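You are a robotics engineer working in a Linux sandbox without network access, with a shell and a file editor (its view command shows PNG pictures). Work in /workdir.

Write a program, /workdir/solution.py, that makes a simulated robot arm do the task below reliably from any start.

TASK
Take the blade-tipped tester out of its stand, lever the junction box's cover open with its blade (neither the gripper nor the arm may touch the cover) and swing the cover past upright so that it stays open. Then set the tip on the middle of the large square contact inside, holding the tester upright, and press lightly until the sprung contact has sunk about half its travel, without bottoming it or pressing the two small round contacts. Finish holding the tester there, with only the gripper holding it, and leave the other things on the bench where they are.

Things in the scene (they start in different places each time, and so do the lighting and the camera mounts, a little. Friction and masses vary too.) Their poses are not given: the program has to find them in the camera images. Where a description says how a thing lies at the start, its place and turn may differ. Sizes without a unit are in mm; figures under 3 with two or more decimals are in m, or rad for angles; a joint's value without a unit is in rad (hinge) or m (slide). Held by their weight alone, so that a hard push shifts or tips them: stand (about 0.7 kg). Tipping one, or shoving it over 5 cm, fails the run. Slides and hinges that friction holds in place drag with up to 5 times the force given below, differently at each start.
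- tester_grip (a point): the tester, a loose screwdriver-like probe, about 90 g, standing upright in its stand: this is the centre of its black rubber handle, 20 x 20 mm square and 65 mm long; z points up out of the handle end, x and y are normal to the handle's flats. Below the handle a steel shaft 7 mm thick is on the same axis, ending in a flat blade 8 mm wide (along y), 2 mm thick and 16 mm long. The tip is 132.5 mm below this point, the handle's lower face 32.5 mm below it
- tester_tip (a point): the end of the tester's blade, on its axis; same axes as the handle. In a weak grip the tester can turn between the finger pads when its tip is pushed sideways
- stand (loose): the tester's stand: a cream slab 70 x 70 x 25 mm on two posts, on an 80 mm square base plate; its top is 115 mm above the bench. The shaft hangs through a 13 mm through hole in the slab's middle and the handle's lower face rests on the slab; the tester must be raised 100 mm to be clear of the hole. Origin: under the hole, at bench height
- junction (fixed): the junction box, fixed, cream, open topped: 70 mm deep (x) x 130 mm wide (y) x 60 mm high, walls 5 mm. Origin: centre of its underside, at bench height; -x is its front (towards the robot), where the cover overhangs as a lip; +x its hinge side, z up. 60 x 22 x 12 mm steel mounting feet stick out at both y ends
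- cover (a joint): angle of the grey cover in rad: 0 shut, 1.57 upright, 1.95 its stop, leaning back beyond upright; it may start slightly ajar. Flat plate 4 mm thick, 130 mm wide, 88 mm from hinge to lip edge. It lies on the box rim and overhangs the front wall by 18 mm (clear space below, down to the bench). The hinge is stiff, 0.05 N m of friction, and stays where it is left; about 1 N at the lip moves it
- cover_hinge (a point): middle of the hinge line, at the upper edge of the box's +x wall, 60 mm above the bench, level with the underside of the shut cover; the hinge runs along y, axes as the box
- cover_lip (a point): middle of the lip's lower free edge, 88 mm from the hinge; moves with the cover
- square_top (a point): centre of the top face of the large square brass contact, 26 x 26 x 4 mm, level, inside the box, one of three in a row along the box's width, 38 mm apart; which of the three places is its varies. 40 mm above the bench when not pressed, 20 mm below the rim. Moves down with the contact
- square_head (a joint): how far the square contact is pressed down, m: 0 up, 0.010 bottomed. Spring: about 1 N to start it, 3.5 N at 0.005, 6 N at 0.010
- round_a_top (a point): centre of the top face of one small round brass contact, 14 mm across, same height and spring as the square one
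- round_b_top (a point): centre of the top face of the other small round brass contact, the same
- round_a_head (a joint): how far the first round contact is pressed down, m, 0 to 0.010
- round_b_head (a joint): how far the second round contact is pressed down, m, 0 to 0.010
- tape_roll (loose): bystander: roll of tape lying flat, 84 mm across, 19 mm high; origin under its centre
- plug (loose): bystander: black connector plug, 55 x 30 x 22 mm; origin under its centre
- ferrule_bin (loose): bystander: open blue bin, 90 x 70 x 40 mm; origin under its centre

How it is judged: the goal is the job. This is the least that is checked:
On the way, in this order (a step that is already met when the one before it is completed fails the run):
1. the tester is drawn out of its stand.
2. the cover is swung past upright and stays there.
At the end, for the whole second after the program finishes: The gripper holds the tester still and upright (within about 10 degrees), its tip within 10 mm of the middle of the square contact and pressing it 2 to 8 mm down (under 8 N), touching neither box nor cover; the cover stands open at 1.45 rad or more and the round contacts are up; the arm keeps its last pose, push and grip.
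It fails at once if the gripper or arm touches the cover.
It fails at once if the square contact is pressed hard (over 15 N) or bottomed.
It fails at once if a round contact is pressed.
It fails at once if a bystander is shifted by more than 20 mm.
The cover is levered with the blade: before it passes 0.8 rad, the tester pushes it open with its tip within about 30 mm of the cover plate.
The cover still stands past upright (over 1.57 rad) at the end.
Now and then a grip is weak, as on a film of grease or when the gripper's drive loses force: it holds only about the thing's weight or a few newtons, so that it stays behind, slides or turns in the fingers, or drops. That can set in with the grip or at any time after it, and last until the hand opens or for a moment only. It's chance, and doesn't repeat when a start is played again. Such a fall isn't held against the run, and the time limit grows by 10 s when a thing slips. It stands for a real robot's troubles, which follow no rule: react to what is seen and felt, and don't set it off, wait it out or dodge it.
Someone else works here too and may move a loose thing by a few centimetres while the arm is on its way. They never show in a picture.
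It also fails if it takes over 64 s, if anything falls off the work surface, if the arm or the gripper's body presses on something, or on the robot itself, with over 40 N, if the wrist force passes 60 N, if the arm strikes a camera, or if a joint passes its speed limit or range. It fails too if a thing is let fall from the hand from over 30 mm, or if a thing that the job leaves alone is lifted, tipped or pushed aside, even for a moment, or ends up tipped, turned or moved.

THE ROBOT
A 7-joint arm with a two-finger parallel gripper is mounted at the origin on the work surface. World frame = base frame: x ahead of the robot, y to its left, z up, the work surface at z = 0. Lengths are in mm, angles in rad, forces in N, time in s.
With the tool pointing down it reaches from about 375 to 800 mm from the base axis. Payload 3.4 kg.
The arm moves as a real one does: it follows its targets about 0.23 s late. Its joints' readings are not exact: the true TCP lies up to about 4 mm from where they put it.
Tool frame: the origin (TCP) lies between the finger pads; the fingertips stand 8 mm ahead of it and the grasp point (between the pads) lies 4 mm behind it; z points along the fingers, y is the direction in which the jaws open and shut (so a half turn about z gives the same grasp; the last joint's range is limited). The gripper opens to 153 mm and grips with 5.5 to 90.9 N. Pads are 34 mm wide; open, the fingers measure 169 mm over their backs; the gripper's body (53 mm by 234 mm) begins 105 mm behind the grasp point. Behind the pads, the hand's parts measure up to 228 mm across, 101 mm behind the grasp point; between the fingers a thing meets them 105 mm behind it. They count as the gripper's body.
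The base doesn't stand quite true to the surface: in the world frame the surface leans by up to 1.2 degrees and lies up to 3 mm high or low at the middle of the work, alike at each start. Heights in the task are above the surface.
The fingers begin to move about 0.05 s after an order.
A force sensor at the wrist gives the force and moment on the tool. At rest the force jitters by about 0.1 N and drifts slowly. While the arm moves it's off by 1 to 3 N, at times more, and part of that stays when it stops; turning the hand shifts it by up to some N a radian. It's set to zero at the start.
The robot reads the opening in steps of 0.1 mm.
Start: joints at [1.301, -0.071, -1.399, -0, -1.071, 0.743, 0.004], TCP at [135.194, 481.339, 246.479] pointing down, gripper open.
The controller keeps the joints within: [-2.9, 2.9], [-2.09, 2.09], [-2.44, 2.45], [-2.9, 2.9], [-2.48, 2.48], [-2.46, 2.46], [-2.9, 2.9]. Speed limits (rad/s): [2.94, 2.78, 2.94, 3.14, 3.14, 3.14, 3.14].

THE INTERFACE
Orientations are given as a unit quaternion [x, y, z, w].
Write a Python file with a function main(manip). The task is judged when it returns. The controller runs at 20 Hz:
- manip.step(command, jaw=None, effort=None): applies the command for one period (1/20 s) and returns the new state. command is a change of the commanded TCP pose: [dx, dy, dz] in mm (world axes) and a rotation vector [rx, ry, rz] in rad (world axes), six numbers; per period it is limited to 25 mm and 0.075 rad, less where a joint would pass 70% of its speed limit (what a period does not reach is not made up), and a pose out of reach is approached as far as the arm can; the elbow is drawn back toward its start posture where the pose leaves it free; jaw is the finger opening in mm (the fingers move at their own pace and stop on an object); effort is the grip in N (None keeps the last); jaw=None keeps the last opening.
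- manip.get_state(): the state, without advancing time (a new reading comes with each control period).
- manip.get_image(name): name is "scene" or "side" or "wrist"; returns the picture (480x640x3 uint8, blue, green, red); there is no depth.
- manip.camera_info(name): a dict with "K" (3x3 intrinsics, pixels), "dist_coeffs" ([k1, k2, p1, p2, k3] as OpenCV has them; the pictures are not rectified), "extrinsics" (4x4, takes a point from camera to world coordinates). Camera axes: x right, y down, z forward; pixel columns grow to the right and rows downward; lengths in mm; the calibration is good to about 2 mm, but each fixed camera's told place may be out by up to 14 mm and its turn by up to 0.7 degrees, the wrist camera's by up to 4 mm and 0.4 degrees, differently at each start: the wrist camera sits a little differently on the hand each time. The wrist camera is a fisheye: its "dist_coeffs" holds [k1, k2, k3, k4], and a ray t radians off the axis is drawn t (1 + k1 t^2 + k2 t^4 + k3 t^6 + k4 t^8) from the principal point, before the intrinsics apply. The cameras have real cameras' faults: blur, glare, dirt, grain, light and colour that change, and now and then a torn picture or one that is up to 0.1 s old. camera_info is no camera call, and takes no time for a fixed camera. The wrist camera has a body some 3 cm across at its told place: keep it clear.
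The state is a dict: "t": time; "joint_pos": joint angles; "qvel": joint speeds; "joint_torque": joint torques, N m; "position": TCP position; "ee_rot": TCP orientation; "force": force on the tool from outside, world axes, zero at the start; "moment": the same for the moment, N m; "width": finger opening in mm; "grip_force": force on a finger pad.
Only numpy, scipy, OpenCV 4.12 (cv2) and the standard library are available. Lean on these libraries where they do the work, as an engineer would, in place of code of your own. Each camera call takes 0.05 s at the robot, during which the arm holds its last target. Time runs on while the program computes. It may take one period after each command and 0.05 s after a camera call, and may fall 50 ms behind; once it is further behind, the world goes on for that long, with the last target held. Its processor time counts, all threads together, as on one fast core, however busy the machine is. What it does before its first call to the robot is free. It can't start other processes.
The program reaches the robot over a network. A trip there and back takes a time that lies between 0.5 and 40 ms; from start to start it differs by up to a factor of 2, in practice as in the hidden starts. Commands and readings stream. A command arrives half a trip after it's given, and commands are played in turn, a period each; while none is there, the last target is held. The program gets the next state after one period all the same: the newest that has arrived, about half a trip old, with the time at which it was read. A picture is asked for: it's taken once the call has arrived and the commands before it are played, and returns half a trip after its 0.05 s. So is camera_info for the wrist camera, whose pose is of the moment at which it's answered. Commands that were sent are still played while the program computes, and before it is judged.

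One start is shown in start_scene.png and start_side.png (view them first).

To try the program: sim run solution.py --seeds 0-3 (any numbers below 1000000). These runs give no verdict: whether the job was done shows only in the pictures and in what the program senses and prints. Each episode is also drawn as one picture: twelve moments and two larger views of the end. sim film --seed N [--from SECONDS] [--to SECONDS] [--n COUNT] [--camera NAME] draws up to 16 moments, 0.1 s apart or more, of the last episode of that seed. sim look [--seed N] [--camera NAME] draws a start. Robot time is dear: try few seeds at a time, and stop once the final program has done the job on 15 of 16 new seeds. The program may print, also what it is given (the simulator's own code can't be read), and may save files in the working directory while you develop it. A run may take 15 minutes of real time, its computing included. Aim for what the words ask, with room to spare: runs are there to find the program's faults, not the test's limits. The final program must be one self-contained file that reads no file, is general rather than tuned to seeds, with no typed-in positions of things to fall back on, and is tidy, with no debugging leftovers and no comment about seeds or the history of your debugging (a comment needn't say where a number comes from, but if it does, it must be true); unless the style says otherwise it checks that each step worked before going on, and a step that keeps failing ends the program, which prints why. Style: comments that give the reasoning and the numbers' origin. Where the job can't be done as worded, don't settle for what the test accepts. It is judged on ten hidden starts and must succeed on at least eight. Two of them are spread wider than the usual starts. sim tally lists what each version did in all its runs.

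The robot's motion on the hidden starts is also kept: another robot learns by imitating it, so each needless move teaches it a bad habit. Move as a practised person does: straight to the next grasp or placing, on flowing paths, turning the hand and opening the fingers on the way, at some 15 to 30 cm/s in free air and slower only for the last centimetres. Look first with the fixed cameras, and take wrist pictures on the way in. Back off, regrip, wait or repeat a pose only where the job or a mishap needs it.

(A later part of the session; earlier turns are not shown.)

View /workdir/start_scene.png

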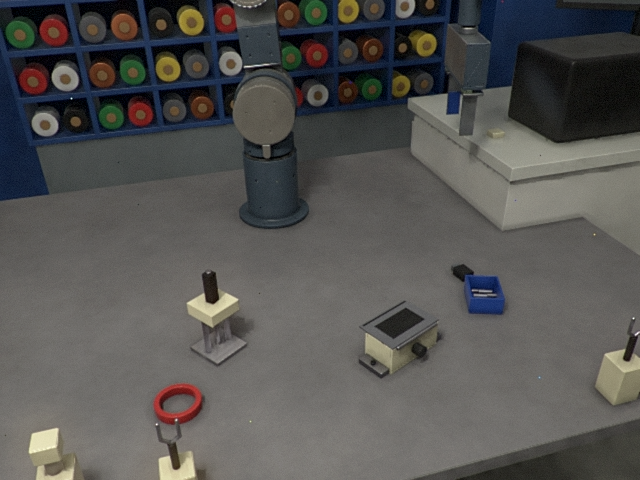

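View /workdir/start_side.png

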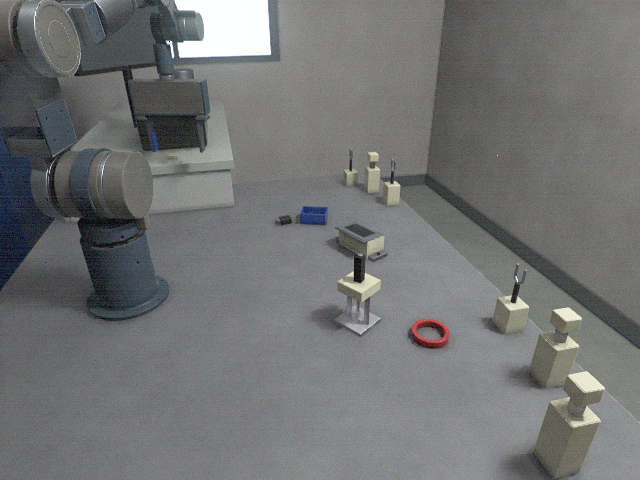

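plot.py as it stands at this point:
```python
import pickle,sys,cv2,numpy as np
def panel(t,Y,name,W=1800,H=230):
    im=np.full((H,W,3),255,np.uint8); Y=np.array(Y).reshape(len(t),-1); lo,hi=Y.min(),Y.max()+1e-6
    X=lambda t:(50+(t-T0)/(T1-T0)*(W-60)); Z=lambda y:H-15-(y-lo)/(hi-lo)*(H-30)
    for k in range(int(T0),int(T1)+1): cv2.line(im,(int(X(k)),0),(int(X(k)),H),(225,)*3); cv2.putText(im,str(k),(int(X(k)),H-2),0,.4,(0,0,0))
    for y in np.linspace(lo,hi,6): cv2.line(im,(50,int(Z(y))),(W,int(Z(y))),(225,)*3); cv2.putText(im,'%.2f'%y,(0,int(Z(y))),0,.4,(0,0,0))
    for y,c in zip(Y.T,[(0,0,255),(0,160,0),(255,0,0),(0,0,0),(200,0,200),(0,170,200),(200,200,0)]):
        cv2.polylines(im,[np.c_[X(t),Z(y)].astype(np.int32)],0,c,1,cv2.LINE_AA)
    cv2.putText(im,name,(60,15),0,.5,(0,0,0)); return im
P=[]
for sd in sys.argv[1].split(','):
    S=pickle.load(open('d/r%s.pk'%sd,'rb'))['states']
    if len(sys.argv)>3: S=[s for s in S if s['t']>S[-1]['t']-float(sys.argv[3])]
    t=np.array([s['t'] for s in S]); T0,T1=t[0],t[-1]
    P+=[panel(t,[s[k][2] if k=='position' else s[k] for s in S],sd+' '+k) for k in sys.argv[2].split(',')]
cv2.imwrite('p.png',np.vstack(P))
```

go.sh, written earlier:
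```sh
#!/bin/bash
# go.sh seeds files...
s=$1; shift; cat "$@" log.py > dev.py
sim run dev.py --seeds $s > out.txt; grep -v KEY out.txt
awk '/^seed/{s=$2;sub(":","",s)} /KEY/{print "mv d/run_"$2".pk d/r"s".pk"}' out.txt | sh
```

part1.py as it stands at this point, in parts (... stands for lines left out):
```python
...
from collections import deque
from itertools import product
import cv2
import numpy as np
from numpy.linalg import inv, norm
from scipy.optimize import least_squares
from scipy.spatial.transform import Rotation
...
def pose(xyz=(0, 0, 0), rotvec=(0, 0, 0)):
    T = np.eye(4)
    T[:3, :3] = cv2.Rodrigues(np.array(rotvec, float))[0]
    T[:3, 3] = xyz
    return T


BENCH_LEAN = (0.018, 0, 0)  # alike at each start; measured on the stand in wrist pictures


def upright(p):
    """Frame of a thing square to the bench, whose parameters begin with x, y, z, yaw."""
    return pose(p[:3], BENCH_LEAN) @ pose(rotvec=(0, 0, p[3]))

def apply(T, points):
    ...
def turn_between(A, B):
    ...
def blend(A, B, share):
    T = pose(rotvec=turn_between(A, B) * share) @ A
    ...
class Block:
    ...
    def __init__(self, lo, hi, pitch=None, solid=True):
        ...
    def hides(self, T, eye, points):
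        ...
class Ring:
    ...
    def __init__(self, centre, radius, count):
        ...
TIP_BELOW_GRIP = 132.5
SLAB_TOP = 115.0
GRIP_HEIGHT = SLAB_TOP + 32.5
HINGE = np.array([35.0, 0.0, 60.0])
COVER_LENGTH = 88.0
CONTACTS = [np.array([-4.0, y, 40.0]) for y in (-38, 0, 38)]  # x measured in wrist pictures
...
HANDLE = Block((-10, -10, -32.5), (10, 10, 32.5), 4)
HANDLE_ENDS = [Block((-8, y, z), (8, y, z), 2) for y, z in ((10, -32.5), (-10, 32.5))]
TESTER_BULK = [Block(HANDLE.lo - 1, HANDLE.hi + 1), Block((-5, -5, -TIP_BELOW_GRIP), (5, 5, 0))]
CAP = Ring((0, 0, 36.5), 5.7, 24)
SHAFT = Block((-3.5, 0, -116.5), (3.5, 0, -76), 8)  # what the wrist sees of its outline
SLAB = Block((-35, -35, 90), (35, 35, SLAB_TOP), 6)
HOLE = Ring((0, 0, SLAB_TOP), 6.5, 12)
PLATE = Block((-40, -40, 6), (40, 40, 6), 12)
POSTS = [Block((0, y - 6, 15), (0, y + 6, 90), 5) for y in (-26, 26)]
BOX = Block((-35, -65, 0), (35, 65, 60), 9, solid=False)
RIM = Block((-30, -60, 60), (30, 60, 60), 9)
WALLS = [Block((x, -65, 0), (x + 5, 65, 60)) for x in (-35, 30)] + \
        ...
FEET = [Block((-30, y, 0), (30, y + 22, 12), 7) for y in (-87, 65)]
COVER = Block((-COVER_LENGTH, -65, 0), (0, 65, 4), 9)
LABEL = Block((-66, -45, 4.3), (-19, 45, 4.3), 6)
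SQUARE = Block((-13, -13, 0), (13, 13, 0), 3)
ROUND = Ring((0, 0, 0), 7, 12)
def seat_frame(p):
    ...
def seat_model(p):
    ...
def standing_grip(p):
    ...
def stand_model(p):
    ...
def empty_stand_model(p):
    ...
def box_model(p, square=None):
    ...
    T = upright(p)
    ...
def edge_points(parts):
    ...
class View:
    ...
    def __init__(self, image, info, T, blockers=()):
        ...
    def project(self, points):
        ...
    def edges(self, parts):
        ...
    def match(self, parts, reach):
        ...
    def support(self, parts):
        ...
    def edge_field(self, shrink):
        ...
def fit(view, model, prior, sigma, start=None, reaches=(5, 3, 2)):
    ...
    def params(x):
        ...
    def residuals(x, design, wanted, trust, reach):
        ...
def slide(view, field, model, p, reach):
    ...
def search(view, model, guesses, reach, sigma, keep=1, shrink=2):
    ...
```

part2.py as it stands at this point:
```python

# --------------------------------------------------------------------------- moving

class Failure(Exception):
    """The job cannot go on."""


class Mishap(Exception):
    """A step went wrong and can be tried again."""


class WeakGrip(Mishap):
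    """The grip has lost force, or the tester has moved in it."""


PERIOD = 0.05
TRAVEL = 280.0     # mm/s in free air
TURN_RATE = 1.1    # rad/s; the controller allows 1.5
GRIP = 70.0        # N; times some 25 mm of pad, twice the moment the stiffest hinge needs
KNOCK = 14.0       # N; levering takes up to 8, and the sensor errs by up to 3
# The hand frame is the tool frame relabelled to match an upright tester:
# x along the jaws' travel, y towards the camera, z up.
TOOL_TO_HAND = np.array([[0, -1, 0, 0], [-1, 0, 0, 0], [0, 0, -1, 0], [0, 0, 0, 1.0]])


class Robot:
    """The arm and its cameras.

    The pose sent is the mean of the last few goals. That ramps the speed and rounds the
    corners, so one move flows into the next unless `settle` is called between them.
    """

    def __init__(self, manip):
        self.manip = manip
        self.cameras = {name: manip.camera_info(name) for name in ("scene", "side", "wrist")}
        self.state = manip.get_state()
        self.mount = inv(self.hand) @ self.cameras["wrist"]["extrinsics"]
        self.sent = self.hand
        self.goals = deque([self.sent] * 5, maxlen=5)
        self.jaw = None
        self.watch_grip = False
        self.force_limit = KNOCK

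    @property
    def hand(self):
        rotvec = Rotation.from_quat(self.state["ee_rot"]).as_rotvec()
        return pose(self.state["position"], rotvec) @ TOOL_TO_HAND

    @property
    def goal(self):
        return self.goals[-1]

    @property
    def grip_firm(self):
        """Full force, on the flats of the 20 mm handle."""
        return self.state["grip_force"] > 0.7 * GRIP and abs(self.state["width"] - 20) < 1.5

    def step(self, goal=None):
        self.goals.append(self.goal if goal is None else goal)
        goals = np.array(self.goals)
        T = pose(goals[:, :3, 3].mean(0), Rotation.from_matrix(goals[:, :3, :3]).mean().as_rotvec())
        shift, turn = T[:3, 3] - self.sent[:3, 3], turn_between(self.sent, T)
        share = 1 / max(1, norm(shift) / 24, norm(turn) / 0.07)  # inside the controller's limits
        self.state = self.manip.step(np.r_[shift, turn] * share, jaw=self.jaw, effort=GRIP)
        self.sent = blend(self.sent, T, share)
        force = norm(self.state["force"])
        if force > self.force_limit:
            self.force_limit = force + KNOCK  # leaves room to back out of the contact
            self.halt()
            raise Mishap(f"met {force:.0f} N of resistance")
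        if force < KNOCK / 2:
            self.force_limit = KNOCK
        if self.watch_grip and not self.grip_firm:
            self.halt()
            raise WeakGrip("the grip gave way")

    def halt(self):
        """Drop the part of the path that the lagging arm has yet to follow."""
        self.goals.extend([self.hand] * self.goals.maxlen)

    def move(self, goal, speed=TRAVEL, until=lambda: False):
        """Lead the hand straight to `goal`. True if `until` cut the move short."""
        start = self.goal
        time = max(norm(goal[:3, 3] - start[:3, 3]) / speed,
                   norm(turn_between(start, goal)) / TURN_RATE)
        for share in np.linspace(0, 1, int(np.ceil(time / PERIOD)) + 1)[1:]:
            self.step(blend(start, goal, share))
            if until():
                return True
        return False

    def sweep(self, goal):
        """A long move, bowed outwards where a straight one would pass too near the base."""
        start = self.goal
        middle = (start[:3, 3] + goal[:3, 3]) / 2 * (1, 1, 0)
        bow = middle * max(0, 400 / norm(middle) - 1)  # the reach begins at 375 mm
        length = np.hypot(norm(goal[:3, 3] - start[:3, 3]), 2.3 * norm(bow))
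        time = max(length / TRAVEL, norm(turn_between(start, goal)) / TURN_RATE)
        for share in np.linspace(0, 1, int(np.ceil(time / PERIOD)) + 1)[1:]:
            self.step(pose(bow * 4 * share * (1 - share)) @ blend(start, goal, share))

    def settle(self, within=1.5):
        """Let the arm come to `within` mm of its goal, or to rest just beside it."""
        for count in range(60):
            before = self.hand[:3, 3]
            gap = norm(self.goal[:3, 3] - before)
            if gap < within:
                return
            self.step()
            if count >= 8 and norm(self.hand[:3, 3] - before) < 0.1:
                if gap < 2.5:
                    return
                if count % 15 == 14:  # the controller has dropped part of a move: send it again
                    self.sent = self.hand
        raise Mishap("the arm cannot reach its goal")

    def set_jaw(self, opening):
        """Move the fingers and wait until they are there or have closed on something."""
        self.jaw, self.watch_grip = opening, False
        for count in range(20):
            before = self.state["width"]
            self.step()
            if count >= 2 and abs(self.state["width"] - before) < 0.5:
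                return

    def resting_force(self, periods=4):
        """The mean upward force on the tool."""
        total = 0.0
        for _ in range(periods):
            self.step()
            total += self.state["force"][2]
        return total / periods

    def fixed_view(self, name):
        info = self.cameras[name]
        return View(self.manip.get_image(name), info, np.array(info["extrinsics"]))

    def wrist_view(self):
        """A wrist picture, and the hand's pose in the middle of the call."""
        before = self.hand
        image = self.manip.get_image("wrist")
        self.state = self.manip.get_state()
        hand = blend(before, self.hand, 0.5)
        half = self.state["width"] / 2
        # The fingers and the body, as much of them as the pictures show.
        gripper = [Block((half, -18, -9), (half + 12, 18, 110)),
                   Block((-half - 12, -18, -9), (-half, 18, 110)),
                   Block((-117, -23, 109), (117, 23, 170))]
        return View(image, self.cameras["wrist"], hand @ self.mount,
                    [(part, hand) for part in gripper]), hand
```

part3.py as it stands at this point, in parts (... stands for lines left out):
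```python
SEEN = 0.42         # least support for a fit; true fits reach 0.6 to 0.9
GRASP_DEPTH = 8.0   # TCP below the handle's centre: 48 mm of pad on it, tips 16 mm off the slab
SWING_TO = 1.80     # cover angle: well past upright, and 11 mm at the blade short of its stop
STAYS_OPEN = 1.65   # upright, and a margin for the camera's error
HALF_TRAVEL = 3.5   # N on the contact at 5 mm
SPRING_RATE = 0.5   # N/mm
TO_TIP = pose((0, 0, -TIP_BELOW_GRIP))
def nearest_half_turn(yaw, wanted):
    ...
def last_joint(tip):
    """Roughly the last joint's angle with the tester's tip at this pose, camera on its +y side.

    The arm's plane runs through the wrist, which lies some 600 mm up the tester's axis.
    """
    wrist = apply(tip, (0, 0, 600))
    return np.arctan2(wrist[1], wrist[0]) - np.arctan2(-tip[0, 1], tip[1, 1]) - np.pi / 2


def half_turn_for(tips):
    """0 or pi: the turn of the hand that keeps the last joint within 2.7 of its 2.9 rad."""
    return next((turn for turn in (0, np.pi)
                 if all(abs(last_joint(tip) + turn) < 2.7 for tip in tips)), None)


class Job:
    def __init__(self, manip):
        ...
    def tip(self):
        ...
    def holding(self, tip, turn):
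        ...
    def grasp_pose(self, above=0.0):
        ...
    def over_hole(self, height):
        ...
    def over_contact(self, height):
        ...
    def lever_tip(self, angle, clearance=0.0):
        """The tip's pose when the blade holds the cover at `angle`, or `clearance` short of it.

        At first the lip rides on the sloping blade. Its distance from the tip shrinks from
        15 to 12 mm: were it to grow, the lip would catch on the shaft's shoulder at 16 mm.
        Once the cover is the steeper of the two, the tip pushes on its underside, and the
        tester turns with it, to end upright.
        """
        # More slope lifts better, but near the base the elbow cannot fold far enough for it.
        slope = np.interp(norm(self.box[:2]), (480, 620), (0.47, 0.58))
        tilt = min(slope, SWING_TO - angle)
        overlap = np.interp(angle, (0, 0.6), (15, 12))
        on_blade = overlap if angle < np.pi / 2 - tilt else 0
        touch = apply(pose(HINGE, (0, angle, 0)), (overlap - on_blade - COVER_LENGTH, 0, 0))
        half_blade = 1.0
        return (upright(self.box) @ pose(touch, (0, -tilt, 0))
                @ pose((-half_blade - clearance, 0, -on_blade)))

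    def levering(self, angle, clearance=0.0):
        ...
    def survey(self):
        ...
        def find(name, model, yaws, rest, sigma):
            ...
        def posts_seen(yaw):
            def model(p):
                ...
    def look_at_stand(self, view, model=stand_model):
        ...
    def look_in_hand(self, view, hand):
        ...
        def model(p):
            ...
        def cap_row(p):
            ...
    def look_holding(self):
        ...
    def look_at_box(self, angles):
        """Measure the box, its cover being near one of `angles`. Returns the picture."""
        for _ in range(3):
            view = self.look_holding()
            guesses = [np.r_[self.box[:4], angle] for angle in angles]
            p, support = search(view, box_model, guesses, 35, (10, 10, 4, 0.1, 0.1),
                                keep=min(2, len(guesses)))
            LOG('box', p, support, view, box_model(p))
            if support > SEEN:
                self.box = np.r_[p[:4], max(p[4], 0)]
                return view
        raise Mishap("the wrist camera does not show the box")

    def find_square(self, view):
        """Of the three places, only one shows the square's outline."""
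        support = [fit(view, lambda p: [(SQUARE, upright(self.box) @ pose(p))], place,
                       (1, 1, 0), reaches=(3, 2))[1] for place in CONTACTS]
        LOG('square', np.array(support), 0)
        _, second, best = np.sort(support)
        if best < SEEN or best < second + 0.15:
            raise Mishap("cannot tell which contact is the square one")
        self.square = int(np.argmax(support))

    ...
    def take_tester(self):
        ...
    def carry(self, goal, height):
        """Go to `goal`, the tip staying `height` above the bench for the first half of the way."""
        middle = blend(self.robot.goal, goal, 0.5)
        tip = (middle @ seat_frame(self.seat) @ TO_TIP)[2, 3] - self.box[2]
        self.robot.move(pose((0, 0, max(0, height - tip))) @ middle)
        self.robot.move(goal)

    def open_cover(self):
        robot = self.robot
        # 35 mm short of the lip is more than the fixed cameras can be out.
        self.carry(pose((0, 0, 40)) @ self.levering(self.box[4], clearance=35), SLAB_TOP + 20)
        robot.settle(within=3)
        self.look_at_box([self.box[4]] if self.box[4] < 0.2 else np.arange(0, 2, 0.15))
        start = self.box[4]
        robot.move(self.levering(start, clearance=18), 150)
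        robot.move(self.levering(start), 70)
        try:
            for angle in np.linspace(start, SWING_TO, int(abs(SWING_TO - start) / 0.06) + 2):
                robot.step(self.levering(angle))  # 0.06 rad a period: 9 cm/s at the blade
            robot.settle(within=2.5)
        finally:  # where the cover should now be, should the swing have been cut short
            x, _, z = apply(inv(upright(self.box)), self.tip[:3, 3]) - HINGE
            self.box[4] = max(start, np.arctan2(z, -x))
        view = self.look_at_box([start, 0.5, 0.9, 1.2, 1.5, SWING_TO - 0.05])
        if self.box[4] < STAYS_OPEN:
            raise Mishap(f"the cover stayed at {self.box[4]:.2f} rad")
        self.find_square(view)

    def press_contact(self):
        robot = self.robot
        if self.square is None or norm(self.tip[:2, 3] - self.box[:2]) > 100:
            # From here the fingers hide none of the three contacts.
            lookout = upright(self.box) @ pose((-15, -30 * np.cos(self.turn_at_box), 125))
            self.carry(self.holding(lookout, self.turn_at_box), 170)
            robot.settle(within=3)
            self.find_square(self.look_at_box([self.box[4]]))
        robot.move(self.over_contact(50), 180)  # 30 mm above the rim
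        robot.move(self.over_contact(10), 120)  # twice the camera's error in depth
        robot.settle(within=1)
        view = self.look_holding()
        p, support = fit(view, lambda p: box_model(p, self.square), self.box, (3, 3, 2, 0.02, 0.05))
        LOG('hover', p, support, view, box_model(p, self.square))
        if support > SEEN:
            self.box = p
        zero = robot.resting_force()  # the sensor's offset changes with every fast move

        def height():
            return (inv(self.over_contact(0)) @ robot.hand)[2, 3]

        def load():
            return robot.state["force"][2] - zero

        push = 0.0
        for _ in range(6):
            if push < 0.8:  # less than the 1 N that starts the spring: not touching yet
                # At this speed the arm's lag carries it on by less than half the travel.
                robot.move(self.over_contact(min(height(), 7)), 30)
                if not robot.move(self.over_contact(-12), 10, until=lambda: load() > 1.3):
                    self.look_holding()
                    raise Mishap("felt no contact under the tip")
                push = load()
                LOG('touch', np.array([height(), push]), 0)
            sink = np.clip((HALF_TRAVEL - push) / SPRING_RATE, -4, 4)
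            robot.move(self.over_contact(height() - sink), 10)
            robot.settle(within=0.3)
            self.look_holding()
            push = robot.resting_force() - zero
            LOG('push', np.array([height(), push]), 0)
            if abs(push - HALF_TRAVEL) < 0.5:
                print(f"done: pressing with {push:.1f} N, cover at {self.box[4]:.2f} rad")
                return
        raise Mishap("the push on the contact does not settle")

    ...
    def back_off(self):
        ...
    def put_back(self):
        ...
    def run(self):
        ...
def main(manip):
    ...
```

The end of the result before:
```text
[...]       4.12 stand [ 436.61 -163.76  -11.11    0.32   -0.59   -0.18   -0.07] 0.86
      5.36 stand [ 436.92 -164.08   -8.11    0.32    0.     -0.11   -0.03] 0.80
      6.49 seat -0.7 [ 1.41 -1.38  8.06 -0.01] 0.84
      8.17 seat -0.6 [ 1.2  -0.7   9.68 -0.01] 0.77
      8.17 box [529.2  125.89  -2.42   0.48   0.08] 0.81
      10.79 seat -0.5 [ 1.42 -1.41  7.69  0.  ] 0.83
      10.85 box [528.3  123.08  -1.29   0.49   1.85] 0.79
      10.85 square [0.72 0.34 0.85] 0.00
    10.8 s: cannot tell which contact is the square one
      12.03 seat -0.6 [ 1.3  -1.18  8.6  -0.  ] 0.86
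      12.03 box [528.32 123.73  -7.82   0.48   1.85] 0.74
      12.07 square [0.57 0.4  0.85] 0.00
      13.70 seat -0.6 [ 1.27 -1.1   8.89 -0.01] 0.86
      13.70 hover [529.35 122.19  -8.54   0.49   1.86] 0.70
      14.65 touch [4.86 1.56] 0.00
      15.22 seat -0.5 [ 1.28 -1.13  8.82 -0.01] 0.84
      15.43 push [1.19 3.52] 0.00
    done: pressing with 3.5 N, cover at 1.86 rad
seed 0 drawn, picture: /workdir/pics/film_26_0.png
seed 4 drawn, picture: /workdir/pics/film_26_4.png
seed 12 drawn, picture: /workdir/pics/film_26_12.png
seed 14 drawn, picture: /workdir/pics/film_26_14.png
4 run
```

```bash
cd /workdir; cat > ov.py <<'E'
import pickle,sys,cv2,numpy as np
ims=[]
for sd in sys.argv[1].split(','):
    o=pickle.load(open('d/r%s.pk'%sd,'rb')); n=0
    for i,name,p,q,uv in o['notes']:
        if name.split()[0] not in sys.argv[2].split(',') or n>=int(sys.argv[3]): continue
        if len(sys.argv)>4 and o['imgs'][i][1]['t']<float(sys.argv[4]): continue
        n+=1
        im=cv2.resize(o['imgs'][i][3],None,fx=3,fy=3,interpolation=cv2.INTER_CUBIC)
        for u in uv: cv2.circle(im,tuple(np.rint(((u+.5)*3-.5)*16).astype(int)),16,(0,0,255),-1,cv2.LINE_AA,4)
        im=im[330:1130,660:1260].copy(); cv2.putText(im,'%s %s %.1f'%(sd,name,o['imgs'][i][1]['t']),(5,25),0,.8,(0,255,255),2); ims.append(im)
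while len(ims)%4: ims.append(ims[0]*0)
cv2.imwrite('a.png',np.vstack([np.hstack(ims[i:i+4]) for i in range(0,len(ims),4)]))
E
python3 ov.py 4,12 box,hover 4; python3 plot.py 4,12 force,joint_pos,qvel,position
```

View /workdir/a.png

View /workdir/p.png

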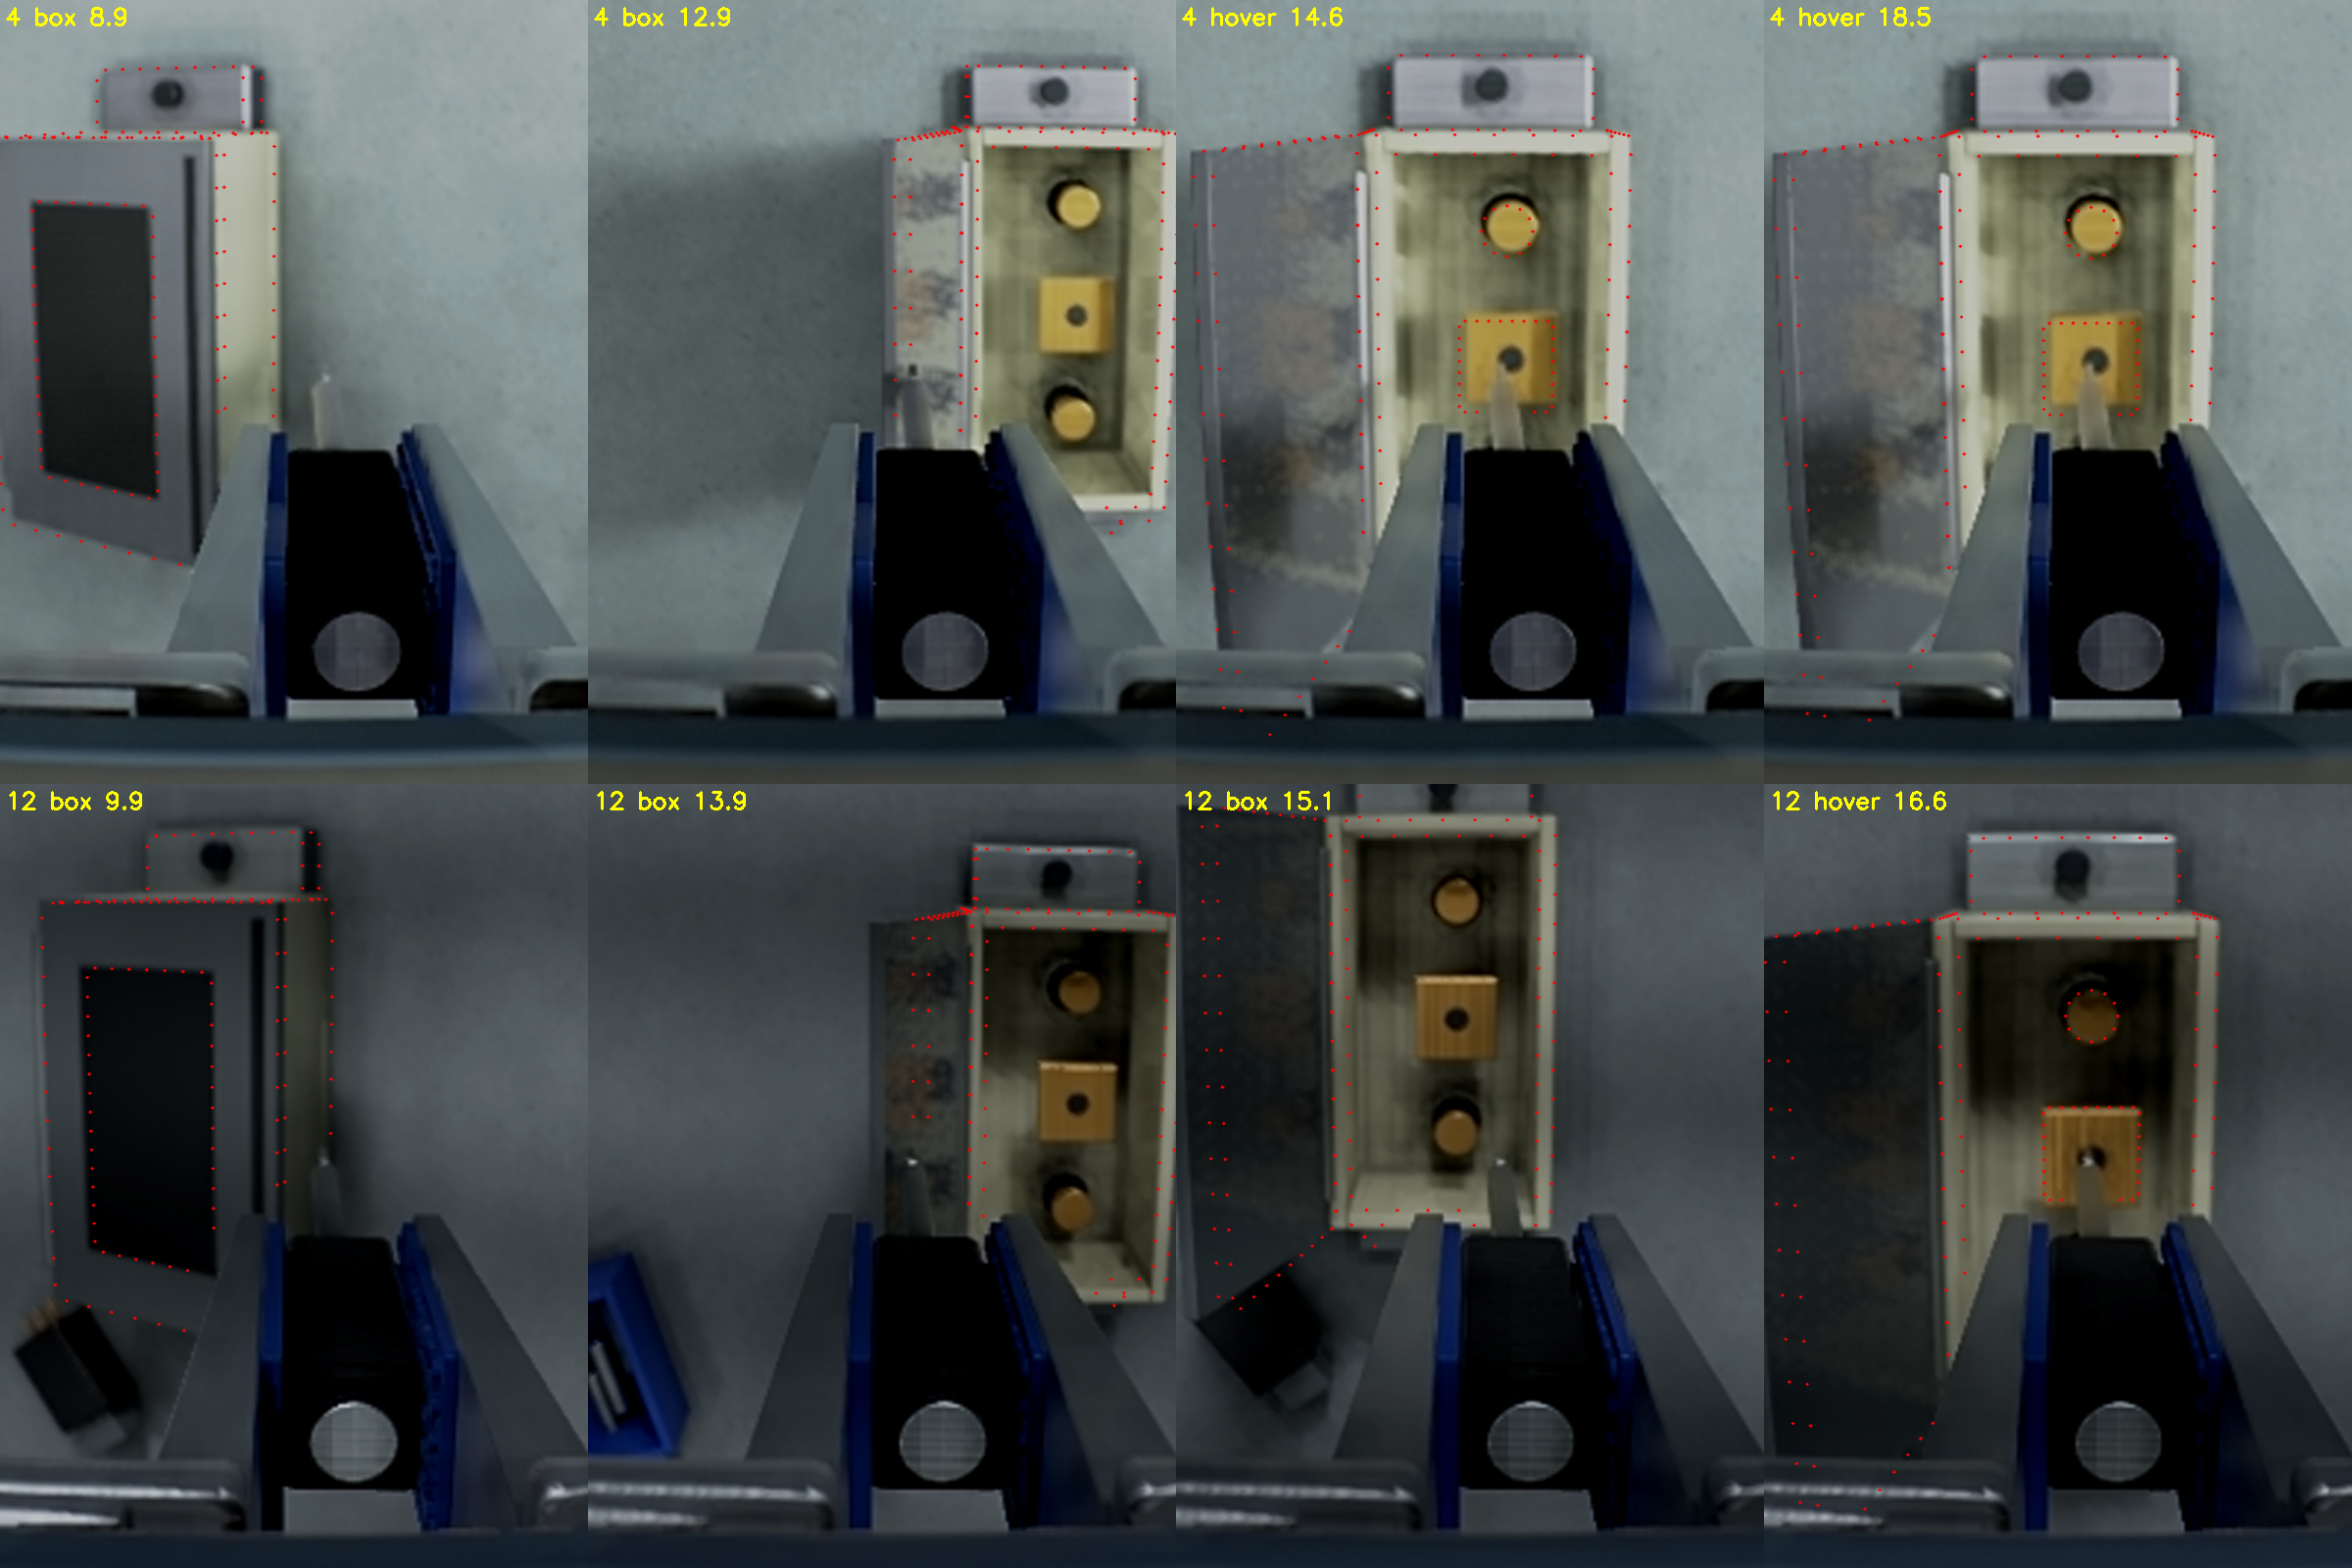

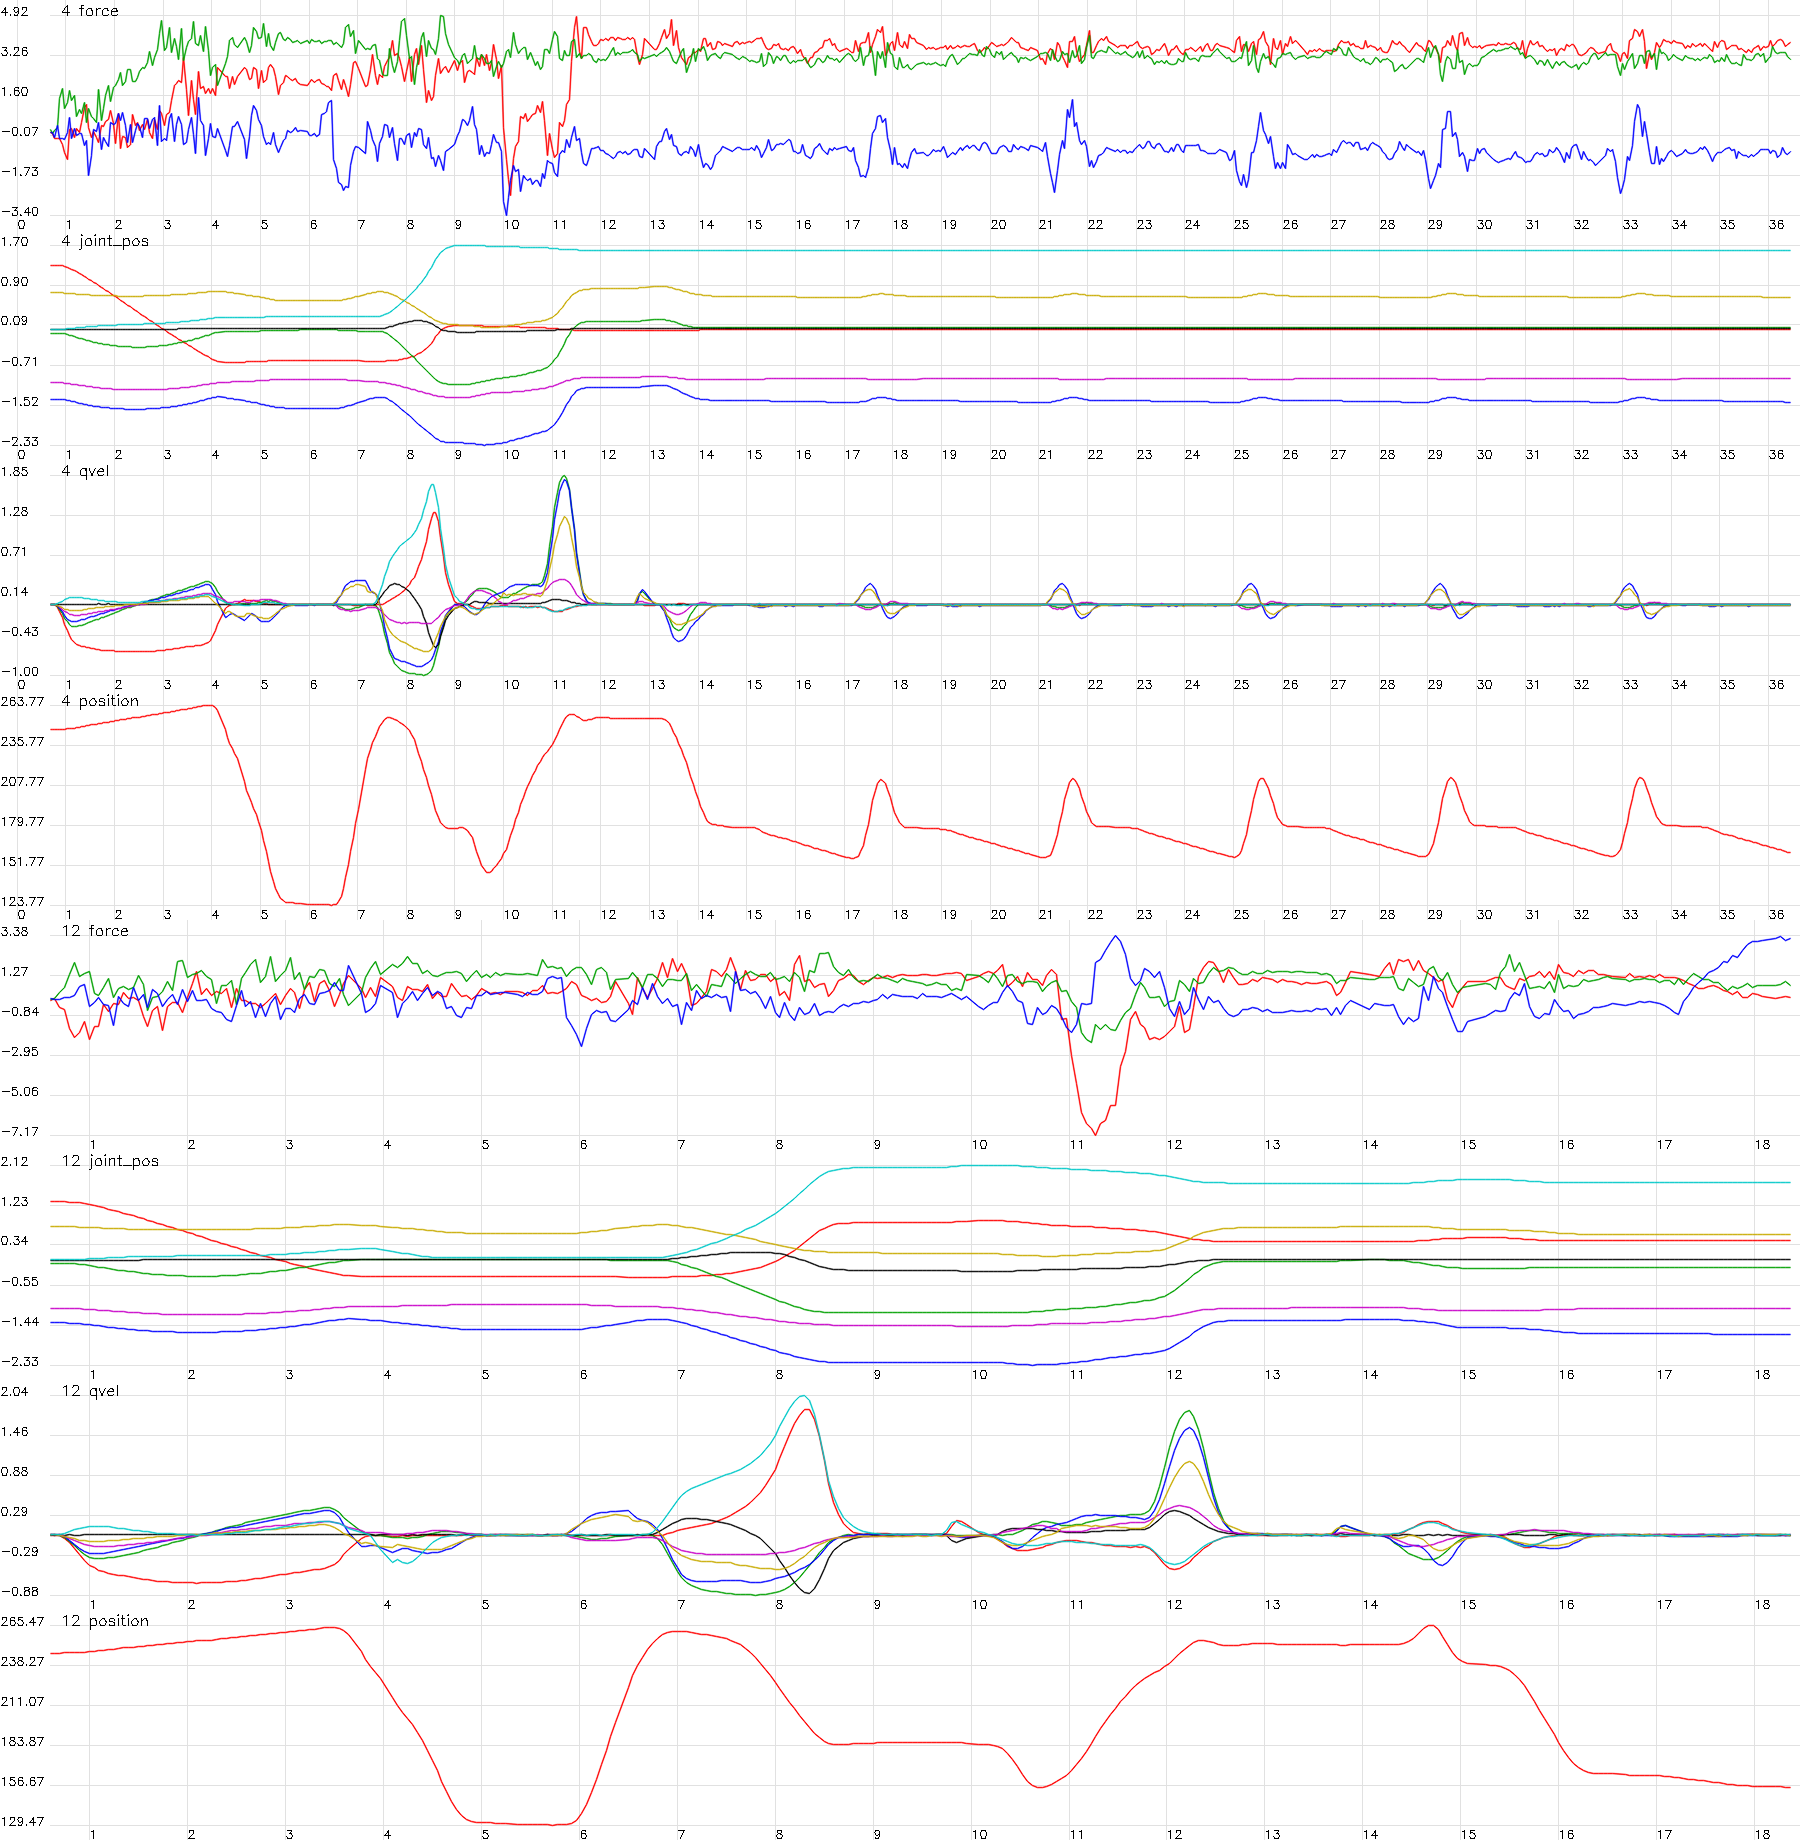

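```bash
cd /workdir; cat > ed.py <<'E'
def sub(f,*pairs):
    s=open(f).read()
    for a,b in zip(pairs[::2],pairs[1::2]):
        if isinstance(a,tuple):
            i=s.index(a[0]); j=s.index(a[1],i); s=s[:i]+b+s[j:]
        else:
            assert s.count(a)==1,(s.count(a),a); s=s.replace(a,b)
    open(f,'w').write(s)
E
python3 - <<'E'
from ed import sub
sub('part1.py',"BENCH_LEAN = (0.018, 0, 0)","BENCH_LEAN = (0.018, -0.007, 0)")
sub('part2.py',("    def move(self","    def settle"),'''    def follow(self, path, speed, until=lambda: False):
        """Lead the hand from path(0) to path(1). True if `until` cut the move short.

        The controller drops whatever is too fast for a joint, so the pace is also bounded
        by the hand's turning and by the wrist's travel and its swing about the base.
        """
        share, probe = 0.0, 1e-3
        while share < 1:
            A, B = path(share), path(share + probe)
            swing = abs(np.angle(wrist_point(B) / wrist_point(A)))
            time = max(norm(B[:3, 3] - A[:3, 3]) / speed,
                       abs(wrist_point(B) - wrist_point(A)) / WRIST_SPEED,
                       (swing + norm(turn_between(A, B))) / TURN_RATE, 1e-9)
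            share = min(1, share + probe * PERIOD / time)
            self.step(path(share))
            if until():
                return True
        return False

    def move(self, goal, speed=TRAVEL, bow=(0, 0, 0), until=lambda: False):
        """Go to `goal`, straight or on an arc whose middle lies `bow` off the straight line."""
        start = self.goal
        return self.follow(lambda s: pose(np.multiply(bow, 4 * s * (1 - s))) @ blend(start, goal, s),
                           speed, until)

    def sweep(self, goal):
        """A long move, bowed outwards where a straight one would pass too near the base."""
        middle = (self.goal[:3, 3] + goal[:3, 3]) / 2 * (1, 1, 0)
        self.move(goal, bow=middle * max(0, 400 / norm(middle) - 1))  # the reach begins at 375

''',"TURN_RATE = 1.1    # rad/s; the controller allows 1.5","WRIST_SPEED = 420.0  # mm/s, and\nTURN_RATE = 1.4    # rad/s, keep the joints below the controller's 1.9 rad/s",
"KNOCK = 14.0       # N; levering takes up to 8, and the sensor errs by up to 3","KNOCK = 18.0       # N; levering takes up to 8, and the sensor's offset grows to 5",
"class Robot:",'''def wrist_point(hand):
    """Where the hand's axis meets the forearm's, some 480 mm up, seen from above as x + iy."""
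    return complex(*apply(hand, (0, 0, 480))[:2])


class Robot:''')
sub('part3.py',('''    """Roughly the last joint's''',"def half_turn_for"),'''    """Roughly the last joint's angle with the tester's tip at this pose, camera on its +y side."""
    return np.angle(wrist_point(tip @ inv(TO_TIP))) - np.arctan2(-tip[0, 1], tip[1, 1]) - np.pi / 2


''',"tilt = min(slope, SWING_TO - angle)","tilt = np.interp(angle, (0.4, SWING_TO), (slope, 0))",
"(0, 0.6), (15, 12)","(0, 0.6), (13, 10)","15 to 12 mm","13 to 10 mm",
'''the tip pushes on its underside, and the
        tester turns with it, to end upright.''','''the tip pushes on its underside. The
        tester straightens on the way, to end upright.''',
"(10, 10, 4, 0.1, 0.1)","(10, 10, 0, 0.1, 0.1)","(3, 3, 2, 0.02, 0.05)","(3, 3, 0, 0.02, 0.05)",
('''        """Of the three places''',"    # Steps"),'''        """All three contacts are brass 5 mm from their middle, but only the square at 10 mm."""
        def colours(outline):
            uv = np.array([view.project(apply(upright(self.box), c + outline)) for c in CONTACTS])
            bgr = cv2.remap(view.smooth, uv.astype(np.float32), None, cv2.INTER_LINEAR) + 1e-3
            return bgr / bgr.sum(2, keepdims=True)

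        brass = np.median(colours(ROUND.points * 5.2 / 7), axis=(0, 1))
        unlike = np.median(norm(colours(SQUARE.points * 10 / 13) - brass, axis=2), axis=1)
        LOG('square', unlike * 100, 0)
        least, second, _ = np.sort(unlike)
        if second < 1.5 * least:
            raise Mishap("cannot tell which contact is the square one")
        self.square = int(unlike.argmin())

''',
("        middle = blend(self.robot.goal","    def open_cover"),'''        middle = blend(self.robot.goal, goal, 0.5) @ seat_frame(self.seat) @ TO_TIP
        self.robot.move(goal, bow=(0, 0, max(0, self.box[2] + height - middle[2, 3])))

''',"the tip staying `height` above the bench for the first half of the way","on an arc that has the tip at least `height` above the bench halfway",
("            for angle in np.linspace","            robot.settle(within=2.5)"),"            robot.follow(lambda s: self.levering(start + s * (SWING_TO - start)), 100)\n",
"[start, 0.5, 0.9, 1.2, 1.5, SWING_TO - 0.05]","[start, 0.5, 0.9, 1.2, 1.5, 1.7, 1.8, 1.9]")
E
cat > t5.py <<'E'
exec(open('part1.py').read()+open('part2.py').read()+open('part3.py').read())
import pickle,sys
np.set_printoptions(precision=2,suppress=True,linewidth=200)
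def LOG(n,p,*a): print(n,p)
def tcp(s): return pose(s['position'],Rotation.from_quat(s['ee_rot']).as_rotvec())
for sd in (0,4,12,14):
    o=pickle.load(open('d/r%d.pk'%sd,'rb')); I=o['info']['wrist']; mount=inv(tcp(o['imgs'][0][1]))@I['extrinsics']
    for i,n,p,q,_ in o['notes']:
        if n=='box' and p[4]>1:
            j=Job.__new__(Job); j.box=p
            try: j.find_square(View(o['imgs'][i][3],I,tcp(o['imgs'][i][2])@mount))
            except Mishap as e: print(sd,e)
E
python3 t5.py; ./go.sh 2-7 part1.py part2.py part3.py | grep -v drawn
```

```text
square [1.27 0.77 0.75]
0 cannot tell which contact is the square one
square [1.54 1.6  1.45]
0 cannot tell which contact is the square one
square [5.1  0.7  4.38]
square [6.71 0.87 7.48]
square [5.75 1.69 6.56]
square [2.88 4.2  1.88]
square [3.49 3.95 1.98]
seed 2: ran (17.76 s, 0.52 s of it while the program computed)
  peaks (forces smoothed over 0.04 s; joint_speed as a share of its limit): {'wrist_N': 6.71, 'joint_speed': 0.38}
  printed:
      4.25 stand [ 592.15 -254.09  -11.72    0.18    0.21    0.01    0.1 ] 0.86
      4.60 stand [ 592.2  -254.96  -11.96    0.18    0.23   -0.06    0.11] 0.86
      5.89 stand [ 593.21 -254.63  -10.79    0.18   -0.08   -0.4     0.19] 0.76
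      7.08 seat 0.4 [ 1.05 -0.57  8.51 -0.  ] 0.80
      9.03 seat 0.7 [ 1.23 -1.3   6.97  0.  ] 0.84
      9.03 box [657.47  22.29  -5.02  -0.07   0.03] 0.75
      12.32 seat 0.4 [ 1.14 -0.43  8.72 -0.  ] 0.86
      12.38 box [652.63  24.65  -5.02  -0.08   1.87] 0.87
      12.38 square [4.14 4.43 0.92] 0.00
      14.18 seat 0.3 [ 0.95 -0.28  9.23 -0.  ] 0.88
      14.18 hover [652.86  24.02  -5.02  -0.08   1.87] 0.80
      15.62 touch [-0.16  1.51] 0.00
      16.22 seat 0.4 [ 0.98 -0.35  9.07 -0.  ] 0.86
      16.42 push [-3.81  3.27] 0.00
    done: pressing with 3.3 N, cover at 1.87 rad
seed 3: ran (16.87 s, 0.53 s of it while the program computed)
  peaks (forces smoothed over 0.04 s; joint_speed as a share of its limit): {'wrist_N': 4.87, 'joint_speed': 0.42}
  printed:
      3.90 stand [ 576.16 -161.27  -11.08    0.56    0.19   -0.02    0.09] 0.88
      4.22 stand [ 575.91 -160.47   -9.99    0.56    0.24   -0.14    0.1 ] 0.89
      5.50 stand [ 576.15 -160.16   -6.05    0.56   -0.02   -0.28    0.13] 0.86
      6.63 seat -0.5 [ 0.42  0.2  11.7  -0.01] 0.88
      8.32 seat -0.2 [ 0.39  0.08 11.47 -0.  ] 0.86
      8.32 box [613.75  89.61  -1.43   0.13   0.04] 0.88
      11.49 seat -0.5 [ 0.45  0.65 12.71 -0.01] 0.85
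      11.55 box [611.61  88.77  -1.43   0.13   1.83] 0.90
      11.55 square [2.14 5.95 6.12] 0.00
      13.28 seat -0.6 [ 0.3   0.7  13.09 -0.01] 0.92
      13.28 hover [612.33  89.84  -1.43   0.13   1.84] 0.87
      14.78 touch [-0.71  1.39] 0.00
      15.35 seat -0.6 [ 0.29  0.64 12.94 -0.01] 0.95
      15.55 push [-4.42  3.31] 0.00
    done: pressing with 3.3 N, cover at 1.84 rad
seed 4: ran (17.7 s, 0.55 s of it while the program computed)
  peaks (forces smoothed over 0.04 s; joint_speed as a share of its limit): {'wrist_N': 5.74, 'joint_speed': 0.42}
  printed:
      4.33 stand [ 414.02 -292.47  -20.95    0.66    0.43   -0.55    0.01] 0.78
      4.72 stand [ 414.58 -293.18  -17.23    0.67    0.31   -0.36   -0.01] 0.84
      5.97 stand [ 414.93 -293.9   -14.92    0.67    0.18   -0.5     0.03] 0.81
      7.17 seat -0.3 [ 0.34  0.16  9.29 -0.01] 0.88
      9.11 seat -0.1 [ 0.31  0.79 10.86 -0.01] 0.87
      9.11 box [546.07   5.89  -8.79  -0.04   0.06] 0.82
      12.35 seat -0.3 [ 0.11  1.17 11.49 -0.01] 0.92
      12.42 box [539.48   6.35  -8.79  -0.03   1.89] 0.92
      12.42 square [4.78 1.08 3.83] 0.00
      14.07 seat -0.3 [ 0.27  0.97 11.15 -0.01] 0.93
      14.07 hover [539.58   6.2   -8.79  -0.03   1.9 ] 0.83
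      15.57 touch [-0.55  1.42] 0.00
      16.16 seat -0.3 [ 0.26  0.85 10.9  -0.01] 0.93
      16.36 push [-4.27  3.15] 0.00
    done: pressing with 3.1 N, cover at 1.90 rad
seed 5: ran (18.43 s, 0.95 s of it while the program computed)
  peaks (forces smoothed over 0.04 s; joint_speed as a share of its limit): {'wrist_N': 8.05, 'joint_speed': 0.4}
  printed:
      4.57 stand [ 486.09 -299.54  -15.6    -0.08    0.34   -0.04    0.15] 0.91
      5.01 stand [ 485.73 -299.44  -15.13   -0.08    0.36   -0.17    0.15] 0.88
      6.30 stand [ 485.87 -299.95  -13.59   -0.08    0.35   -0.35    0.18] 0.86
      7.54 seat -0.5 [ 1.23  0.19 11.84 -0.02] 0.84
      9.68 seat -0.0 [ 1.31  0.39 12.53 -0.02] 0.81
      9.73 box [555.    72.82  -6.43   0.01   0.07] 0.76
      12.93 seat -0.5 [ 1.65 -1.59  6.28  0.01] 0.77
      13.00 box [548.26  74.11  -6.43   0.01   1.82] 0.85
      13.00 square [4.99 6.01 2.1 ] 0.00
      14.70 seat -0.4 [ 1.22  0.15 11.43 -0.01] 0.83
      14.70 hover [548.52  73.38  -6.43   0.01   1.84] 0.77
      16.30 touch [-1.49  1.7 ] 0.00
      16.89 seat -0.3 [ 1.24  0.13 11.49 -0.01] 0.81
      17.09 push [-4.83  3.63] 0.00
    done: pressing with 3.6 N, cover at 1.84 rad
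seed 6: ran (16.42 s, 0.44 s of it while the program computed)
  peaks (forces smoothed over 0.04 s; joint_speed as a share of its limit): {'wrist_N': 4.58, 'joint_speed': 0.42}
  printed:
      3.62 stand [ 496.63 -138.88  -10.38    0.04    0.86    0.17    0.02] 0.82
      3.95 stand [ 496.35 -138.73   -9.81    0.04    0.94    0.03    0.02] 0.81
      5.17 stand [ 497.28 -137.97   -6.54    0.04    0.63   -0.09    0.05] 0.69
      6.31 seat -0.3 [ 1.72  0.41 10.73 -0.01] 0.69
      8.04 seat -0.2 [ 1.6   0.82 11.68 -0.01] 0.79
      8.04 box [463.74 124.05  -1.8    0.35   0.03] 0.76
      11.12 seat -0.2 [ 1.71  0.67 11.16 -0.  ] 0.75
      11.18 box [462.22 122.94  -1.8    0.34   1.82] 0.71
      11.18 square [2.46 4.57 1.59] 0.00
      12.82 seat -0.3 [ 1.64  0.73 11.39 -0.01] 0.81
      12.82 hover [463.47 123.02  -1.8    0.35   1.82] 0.70
      14.32 touch [-0.77  1.36] 0.00
      14.90 seat -0.1 [ 1.66  0.56 11.09 -0.01] 0.77
      15.10 push [-4.57  3.45] 0.00
    done: pressing with 3.4 N, cover at 1.82 rad
seed 7: ran (24.87 s, 0.55 s of it while the program computed)
  peaks (forces smoothed over 0.04 s; joint_speed as a share of its limit): {'wrist_N': 7.38, 'joint_speed': 0.41}
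  printed:
      3.99 stand [ 460.14 -233.23  -12.47    0.13   -0.09    0.24    0.05] 0.94
      4.33 stand [ 460.2  -233.27  -11.9     0.13   -0.2     0.02    0.05] 0.93
      5.61 stand [ 459.92 -232.62   -9.46    0.13   -0.02    0.01    0.08] 0.84
      6.79 seat 0.4 [-0.69  0.34 10.25 -0.01] 0.87
    7.4 s: the grip gave way
      8.68 seat 0.5 [-0.75  0.66 11.09 -0.01] 0.96
      8.68 stand [ 459.68 -232.44   -8.03    0.13    0.      0.      0.  ] 0.93
      9.56 seat 0.5 [-0.75  0.61 11.03 -0.01] 0.96
      9.56 stand [ 459.83 -232.57   -9.19    0.13    0.      0.      0.  ] 0.97
      12.49 stand [ 460.05 -232.92  -10.39    0.13    0.25   -0.47    0.06] 0.81
      13.68 seat -0.0 [-0.81 -0.71  7.35 -0.01] 0.88
      16.11 seat 0.3 [-0.91 -0.41  7.96 -0.  ] 0.88
      16.11 box [524.23 129.65  -3.17  -0.14   0.06] 0.76
      19.34 seat 0.1 [-0.74 -0.04  8.89 -0.01] 0.95
      19.42 box [519.21 130.7   -3.17  -0.15   1.81] 0.82
      19.42 square [1.47 6.04 6.08] 0.00
      21.10 seat 0.1 [-0.88 -0.22  8.49 -0.01] 0.90
      21.10 hover [519.88 131.58  -3.17  -0.15   1.81] 0.71
      22.75 touch [-2.08  1.46] 0.00
      23.33 seat 0.2 [-0.84 -0.33  8.18 -0.01] 0.91
      23.53 push [-5.79  3.3 ] 0.00
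    done: pressing with 3.3 N, cover at 1.81 rad
6 run
```

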